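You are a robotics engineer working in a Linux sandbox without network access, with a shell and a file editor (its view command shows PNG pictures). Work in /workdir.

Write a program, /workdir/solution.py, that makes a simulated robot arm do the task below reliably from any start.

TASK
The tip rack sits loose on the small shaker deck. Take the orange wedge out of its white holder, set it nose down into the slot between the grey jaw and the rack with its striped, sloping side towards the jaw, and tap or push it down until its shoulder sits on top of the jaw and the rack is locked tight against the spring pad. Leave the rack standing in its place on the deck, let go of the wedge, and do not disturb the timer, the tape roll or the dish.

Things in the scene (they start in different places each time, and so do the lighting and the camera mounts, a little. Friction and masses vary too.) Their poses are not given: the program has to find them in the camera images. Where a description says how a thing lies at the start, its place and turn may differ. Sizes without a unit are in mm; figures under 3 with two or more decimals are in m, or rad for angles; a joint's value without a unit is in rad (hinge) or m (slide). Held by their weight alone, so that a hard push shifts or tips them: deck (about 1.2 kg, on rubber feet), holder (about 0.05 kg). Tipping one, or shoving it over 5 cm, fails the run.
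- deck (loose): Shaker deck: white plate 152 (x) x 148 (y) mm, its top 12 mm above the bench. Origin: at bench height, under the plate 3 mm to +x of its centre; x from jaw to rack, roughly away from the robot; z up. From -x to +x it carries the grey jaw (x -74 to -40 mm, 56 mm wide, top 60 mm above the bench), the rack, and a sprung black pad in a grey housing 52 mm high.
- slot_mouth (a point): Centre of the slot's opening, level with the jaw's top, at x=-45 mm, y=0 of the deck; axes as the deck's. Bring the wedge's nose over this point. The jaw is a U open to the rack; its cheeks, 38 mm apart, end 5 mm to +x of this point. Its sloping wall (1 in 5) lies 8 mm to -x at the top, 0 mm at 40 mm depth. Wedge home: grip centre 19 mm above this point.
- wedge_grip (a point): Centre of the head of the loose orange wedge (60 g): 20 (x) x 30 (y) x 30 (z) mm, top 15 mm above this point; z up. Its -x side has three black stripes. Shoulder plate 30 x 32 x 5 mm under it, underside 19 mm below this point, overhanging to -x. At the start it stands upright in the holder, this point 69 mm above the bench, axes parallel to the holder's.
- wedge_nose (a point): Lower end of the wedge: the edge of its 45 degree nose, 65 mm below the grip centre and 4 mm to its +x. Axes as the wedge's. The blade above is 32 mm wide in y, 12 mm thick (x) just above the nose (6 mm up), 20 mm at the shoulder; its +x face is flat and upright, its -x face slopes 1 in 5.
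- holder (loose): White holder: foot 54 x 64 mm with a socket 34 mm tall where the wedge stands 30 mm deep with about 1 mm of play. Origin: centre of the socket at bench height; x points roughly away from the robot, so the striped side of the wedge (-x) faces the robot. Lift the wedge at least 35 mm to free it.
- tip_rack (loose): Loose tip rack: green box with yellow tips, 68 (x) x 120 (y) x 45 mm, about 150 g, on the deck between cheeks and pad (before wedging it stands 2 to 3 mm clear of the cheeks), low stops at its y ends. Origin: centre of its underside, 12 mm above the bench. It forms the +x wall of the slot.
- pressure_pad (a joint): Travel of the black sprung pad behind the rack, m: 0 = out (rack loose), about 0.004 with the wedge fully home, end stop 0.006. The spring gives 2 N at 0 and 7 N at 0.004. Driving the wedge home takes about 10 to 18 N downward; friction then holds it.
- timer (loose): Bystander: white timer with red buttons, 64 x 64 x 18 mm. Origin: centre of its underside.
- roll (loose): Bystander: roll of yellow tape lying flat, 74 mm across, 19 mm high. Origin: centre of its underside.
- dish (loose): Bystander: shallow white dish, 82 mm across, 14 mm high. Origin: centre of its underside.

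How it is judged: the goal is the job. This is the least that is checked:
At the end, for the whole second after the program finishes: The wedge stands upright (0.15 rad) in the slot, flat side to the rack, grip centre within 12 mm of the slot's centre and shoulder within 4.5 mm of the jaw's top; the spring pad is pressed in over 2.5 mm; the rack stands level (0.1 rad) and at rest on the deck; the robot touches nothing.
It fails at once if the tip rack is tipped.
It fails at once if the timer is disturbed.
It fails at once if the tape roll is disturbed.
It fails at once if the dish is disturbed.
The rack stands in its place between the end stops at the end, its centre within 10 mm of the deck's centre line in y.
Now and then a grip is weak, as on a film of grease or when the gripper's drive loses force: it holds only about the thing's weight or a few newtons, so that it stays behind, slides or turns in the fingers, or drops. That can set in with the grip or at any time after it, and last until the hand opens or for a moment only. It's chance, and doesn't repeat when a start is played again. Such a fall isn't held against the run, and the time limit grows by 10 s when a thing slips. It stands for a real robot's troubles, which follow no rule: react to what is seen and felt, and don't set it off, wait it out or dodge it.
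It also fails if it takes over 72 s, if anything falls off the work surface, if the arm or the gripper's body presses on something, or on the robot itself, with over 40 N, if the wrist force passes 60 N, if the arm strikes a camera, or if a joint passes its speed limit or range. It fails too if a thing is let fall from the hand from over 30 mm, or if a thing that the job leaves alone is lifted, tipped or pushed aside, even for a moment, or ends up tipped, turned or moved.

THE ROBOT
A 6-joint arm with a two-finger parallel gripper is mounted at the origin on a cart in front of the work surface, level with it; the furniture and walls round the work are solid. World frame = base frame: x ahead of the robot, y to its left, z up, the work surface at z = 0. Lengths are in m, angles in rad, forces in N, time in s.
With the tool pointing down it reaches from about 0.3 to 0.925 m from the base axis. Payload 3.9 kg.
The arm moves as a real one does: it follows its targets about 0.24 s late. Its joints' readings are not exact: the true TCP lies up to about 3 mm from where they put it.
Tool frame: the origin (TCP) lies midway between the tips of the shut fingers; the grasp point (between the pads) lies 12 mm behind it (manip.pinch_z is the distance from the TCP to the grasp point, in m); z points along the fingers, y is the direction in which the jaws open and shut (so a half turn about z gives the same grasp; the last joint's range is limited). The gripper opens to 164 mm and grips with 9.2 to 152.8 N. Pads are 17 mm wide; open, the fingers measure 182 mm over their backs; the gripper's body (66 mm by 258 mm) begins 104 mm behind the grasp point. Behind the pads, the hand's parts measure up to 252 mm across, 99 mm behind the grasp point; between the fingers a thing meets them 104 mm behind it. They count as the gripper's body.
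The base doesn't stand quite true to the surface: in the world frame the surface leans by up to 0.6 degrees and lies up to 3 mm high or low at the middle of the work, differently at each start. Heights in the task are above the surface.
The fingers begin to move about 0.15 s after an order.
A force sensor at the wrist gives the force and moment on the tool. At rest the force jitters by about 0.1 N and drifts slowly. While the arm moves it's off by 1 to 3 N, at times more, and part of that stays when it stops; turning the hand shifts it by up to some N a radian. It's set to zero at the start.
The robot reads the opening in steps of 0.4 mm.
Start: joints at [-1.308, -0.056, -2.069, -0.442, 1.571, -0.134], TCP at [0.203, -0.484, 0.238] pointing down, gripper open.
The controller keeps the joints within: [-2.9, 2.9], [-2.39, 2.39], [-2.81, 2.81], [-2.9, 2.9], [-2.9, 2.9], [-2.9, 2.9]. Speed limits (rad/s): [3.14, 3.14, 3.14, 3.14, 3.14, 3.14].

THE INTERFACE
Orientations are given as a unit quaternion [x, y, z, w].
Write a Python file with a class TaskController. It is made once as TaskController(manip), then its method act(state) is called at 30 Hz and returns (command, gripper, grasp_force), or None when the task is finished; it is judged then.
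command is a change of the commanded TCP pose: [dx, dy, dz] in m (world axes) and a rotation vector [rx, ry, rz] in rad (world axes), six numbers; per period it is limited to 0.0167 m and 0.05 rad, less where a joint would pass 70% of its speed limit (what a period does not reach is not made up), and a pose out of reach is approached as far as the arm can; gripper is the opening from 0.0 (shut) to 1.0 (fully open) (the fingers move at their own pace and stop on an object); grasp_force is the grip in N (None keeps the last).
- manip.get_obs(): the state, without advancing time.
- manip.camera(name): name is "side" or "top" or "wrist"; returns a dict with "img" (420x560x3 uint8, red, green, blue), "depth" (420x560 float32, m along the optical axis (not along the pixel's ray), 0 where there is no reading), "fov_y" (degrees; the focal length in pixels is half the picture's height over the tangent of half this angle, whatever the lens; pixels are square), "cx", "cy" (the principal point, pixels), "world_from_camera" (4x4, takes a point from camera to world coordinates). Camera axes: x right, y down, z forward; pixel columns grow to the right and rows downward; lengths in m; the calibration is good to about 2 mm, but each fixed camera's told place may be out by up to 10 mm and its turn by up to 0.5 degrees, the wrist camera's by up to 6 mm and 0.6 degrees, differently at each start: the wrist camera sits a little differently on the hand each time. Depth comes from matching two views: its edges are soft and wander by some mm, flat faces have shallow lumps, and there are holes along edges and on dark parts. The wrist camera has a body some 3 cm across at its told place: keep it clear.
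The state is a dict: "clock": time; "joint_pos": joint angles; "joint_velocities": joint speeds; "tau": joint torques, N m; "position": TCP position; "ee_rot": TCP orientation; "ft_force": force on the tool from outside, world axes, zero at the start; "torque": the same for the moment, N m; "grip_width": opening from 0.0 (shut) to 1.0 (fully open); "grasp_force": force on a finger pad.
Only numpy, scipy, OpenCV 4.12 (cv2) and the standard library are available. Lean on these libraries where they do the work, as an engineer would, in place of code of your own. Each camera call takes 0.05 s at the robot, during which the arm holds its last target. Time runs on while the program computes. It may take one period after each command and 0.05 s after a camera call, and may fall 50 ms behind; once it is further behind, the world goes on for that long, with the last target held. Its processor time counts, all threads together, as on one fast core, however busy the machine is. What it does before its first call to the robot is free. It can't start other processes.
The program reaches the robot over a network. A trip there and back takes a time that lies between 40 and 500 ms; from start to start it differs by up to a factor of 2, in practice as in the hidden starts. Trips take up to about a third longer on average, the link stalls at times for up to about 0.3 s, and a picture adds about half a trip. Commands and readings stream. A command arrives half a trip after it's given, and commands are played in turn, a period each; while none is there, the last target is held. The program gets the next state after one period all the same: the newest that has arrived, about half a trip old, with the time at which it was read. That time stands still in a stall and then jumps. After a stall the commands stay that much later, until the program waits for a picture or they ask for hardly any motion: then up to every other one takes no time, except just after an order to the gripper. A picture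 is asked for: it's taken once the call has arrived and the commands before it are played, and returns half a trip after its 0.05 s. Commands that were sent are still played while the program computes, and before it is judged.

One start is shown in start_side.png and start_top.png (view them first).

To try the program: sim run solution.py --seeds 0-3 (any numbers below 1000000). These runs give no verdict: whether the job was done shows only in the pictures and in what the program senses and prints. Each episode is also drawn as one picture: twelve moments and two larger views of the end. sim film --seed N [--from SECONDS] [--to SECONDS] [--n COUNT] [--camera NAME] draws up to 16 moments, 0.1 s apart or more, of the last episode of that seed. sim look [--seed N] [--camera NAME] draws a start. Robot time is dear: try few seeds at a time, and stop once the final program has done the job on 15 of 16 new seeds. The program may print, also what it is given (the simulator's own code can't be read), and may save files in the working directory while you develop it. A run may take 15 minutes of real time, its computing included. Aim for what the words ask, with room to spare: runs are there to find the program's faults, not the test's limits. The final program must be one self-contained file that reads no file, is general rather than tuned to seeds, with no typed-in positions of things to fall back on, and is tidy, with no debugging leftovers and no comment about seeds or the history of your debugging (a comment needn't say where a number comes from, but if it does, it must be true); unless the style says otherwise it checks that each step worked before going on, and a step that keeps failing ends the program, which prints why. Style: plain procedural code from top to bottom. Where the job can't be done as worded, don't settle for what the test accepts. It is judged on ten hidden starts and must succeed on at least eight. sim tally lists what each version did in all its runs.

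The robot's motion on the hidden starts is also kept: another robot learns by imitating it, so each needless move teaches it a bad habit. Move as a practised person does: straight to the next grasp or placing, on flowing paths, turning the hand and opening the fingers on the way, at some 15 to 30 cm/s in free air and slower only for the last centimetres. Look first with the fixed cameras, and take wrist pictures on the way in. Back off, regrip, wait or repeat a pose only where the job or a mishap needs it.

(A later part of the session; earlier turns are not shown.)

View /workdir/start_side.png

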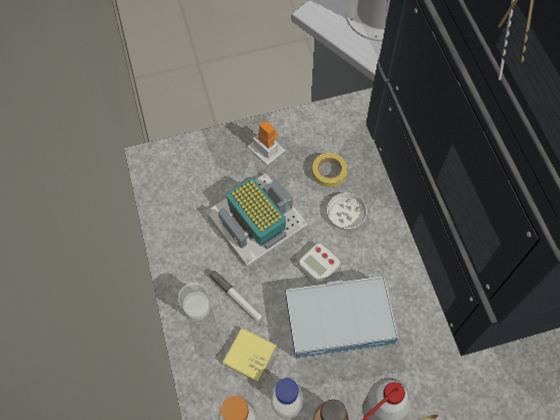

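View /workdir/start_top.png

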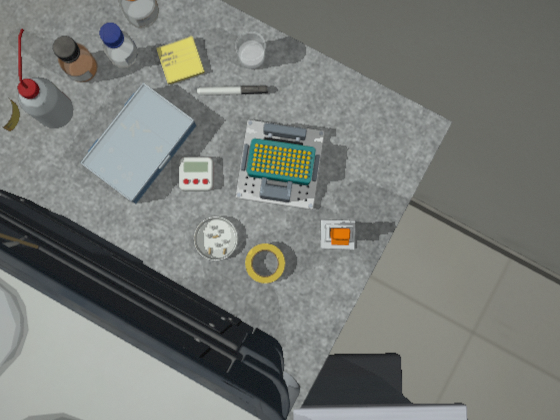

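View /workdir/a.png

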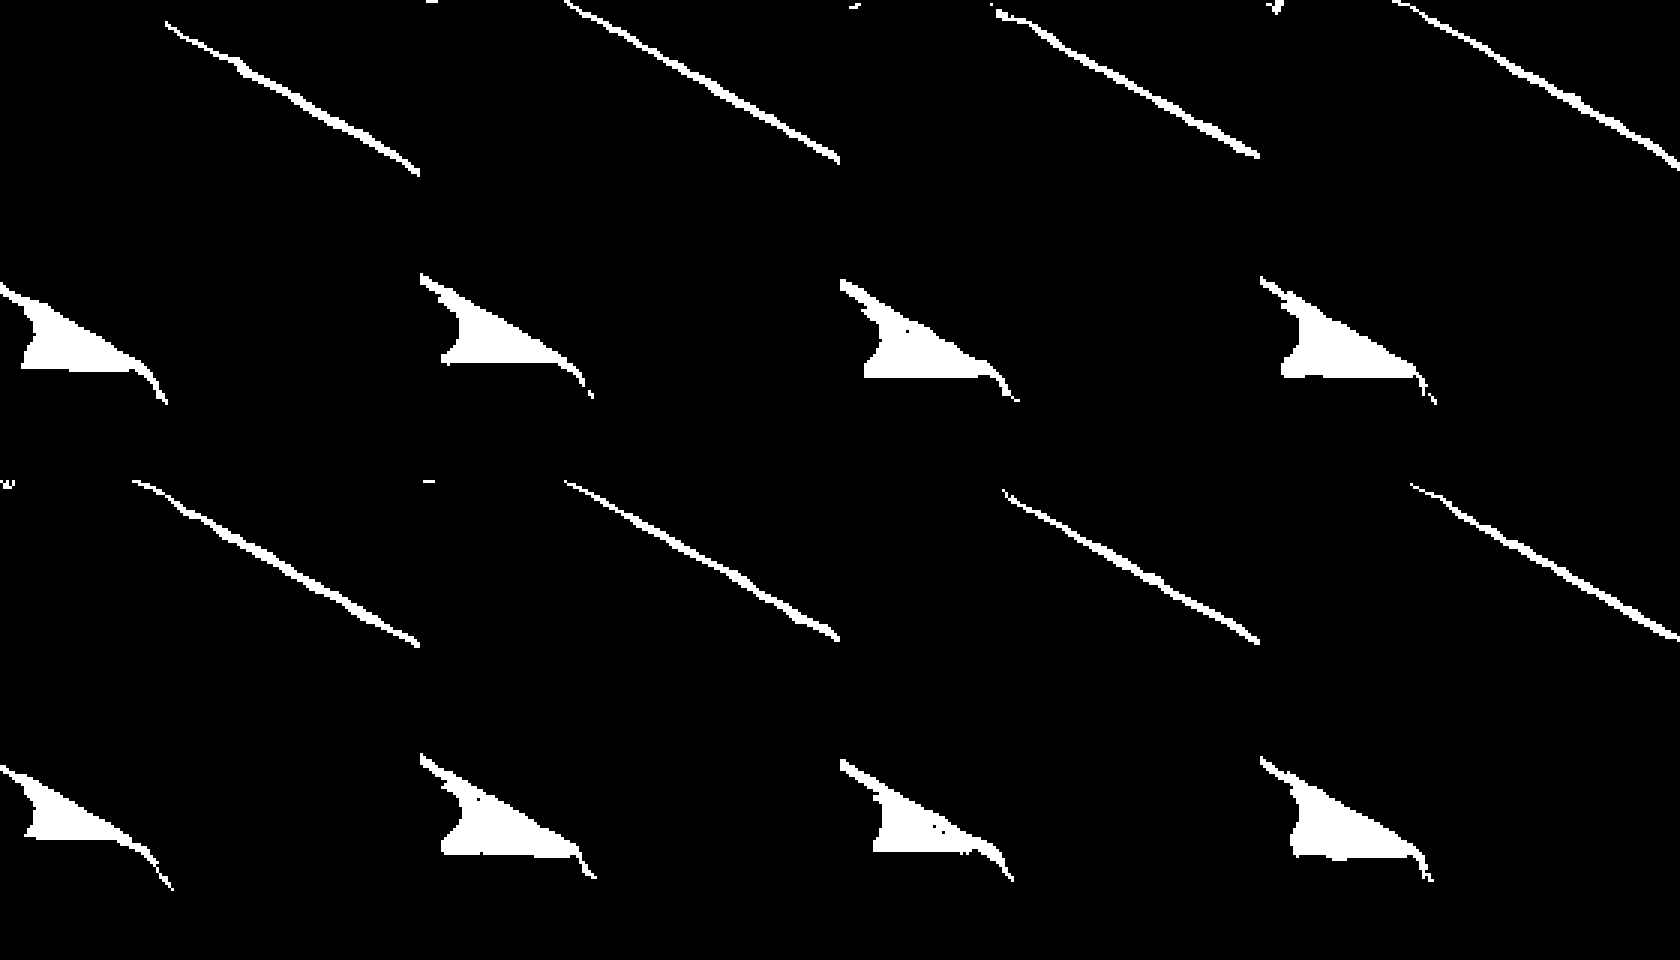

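```bash
cd /workdir; cat >> tail.py <<'E'
_cl=choose_lean
def choose_lean(fp,w,s):
    l=_cl(fp,w,s);print('lean',np.degrees(l).round());return l
_fh=find_held_wedge
def find_held_wedge(v,g):
    o=_fh(v,g);print('held',None if o is None else ((o-g)[:3,3]/MM,turn_between(g,o)));return o
_fw=fit_wedge
def fit_wedge(*a):
    o=_fw(*a);print('misfit %.2f'%(o[1]/MM),end='; ');return o
E
cat solution.py tail.py > dev.py; sim run dev.py --seeds 11,15,175,150,143,116 | grep -v drawn
```

```text
seed 11: stopped at 7.10 s: the arm or the gripper's body pressed on something with over 40 N (arm upper on lc2_detector_c2) (7.1 s, 0.08 s of it while the program computed)
  peaks (forces smoothed over 0.04 s; joint_speed as a share of its limit): {'wrist_N': 7.69, 'joint_speed': 0.4}
  printed:
    lean 35.0
    misfit 0.66; misfit 0.46; held (array([ 1.0768, -0.2127,  0.4017]), array([ 0.0009,  0.0614, -0.0005]))
seed 15: stopped at 8.94 s: the arm or the gripper's body pressed on something with over 40 N (arm upper on lc2_detector_c2) (8.94 s, 0.42 s of it while the program computed)
  peaks (forces smoothed over 0.04 s; joint_speed as a share of its limit): {'wrist_N': 7.32, 'joint_speed': 0.33}
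  printed:
    lean 30.0
    misfit 0.82; misfit 0.48; held (array([0.7238, 0.1897, 1.2963]), array([0.0007, 0.0506, 0.0002]))
seed 175: stopped at 12.19 s: the arm or the gripper's body pressed on something with over 40 N (arm upper on lc2_thin_c2) (12.19 s, 0.19 s of it while the program computed)
  peaks (forces smoothed over 0.04 s; joint_speed as a share of its limit): {'wrist_N': 9.75, 'joint_speed': 0.42}
  printed:
    lean 40.0
    misfit 0.63; the wedge slipped from the fingers: looking for it in the holder
    misfit 0.69; misfit 0.60; held (array([ 0.7246, -0.0939,  0.9756]), array([0.0003, 0.0466, 0.0004]))
seed 150: ran (11.32 s, 0.2 s of it while the program computed)
  peaks (forces smoothed over 0.04 s; joint_speed as a share of its limit): {'wrist_N': 29.16, 'joint_speed': 0.22}
  printed:
    lean 15.0
    misfit 0.62; misfit 0.60; held (array([ 1.0058, -0.3329,  1.1408]), array([-0.    ,  0.0411, -0.    ]))
    misfit 0.64; shoulder -1.2 mm above the jaw, wedge 0.8 mm off centre; rack 4.9 mm towards the pad, 1.5 mm to the side
    done: the wedge is home and the rack is locked
    data/r_1799218120362.pkl
seed 143: ran (11.8 s, 0.07 s of it while the program computed)
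  peaks (forces smoothed over 0.04 s; joint_speed as a share of its limit): {'wrist_N': 29.21, 'joint_speed': 0.33}
  printed:
    lean 30.0
    misfit 0.79; misfit 0.49; held (array([1.0962, 0.2767, 0.4584]), array([0.0007, 0.0518, 0.0002]))
    misfit 0.45; shoulder -0.8 mm above the jaw, wedge 1.0 mm off centre; rack 5.3 mm towards the pad, 1.1 mm to the side
    done: the wedge is home and the rack is locked
    data/r_1799218144889.pkl
seed 116: ran (12.47 s, 0.26 s of it while the program computed)
  peaks (forces smoothed over 0.04 s; joint_speed as a share of its limit): {'wrist_N': 32.79, 'joint_speed': 0.24}
  printed:
    lean 15.0
    misfit 0.88; misfit 0.87; misfit 0.90; misfit 0.55; held (array([ 0.816 ,  0.0429, -1.8158]), array([0.0002, 0.0678, 0.0001]))
    misfit 0.51; shoulder -0.5 mm above the jaw, wedge 1.2 mm off centre; rack 5.0 mm towards the pad, 0.6 mm to the side
    done: the wedge is home and the rack is locked
    data/r_1799218153918.pkl
6 run
```

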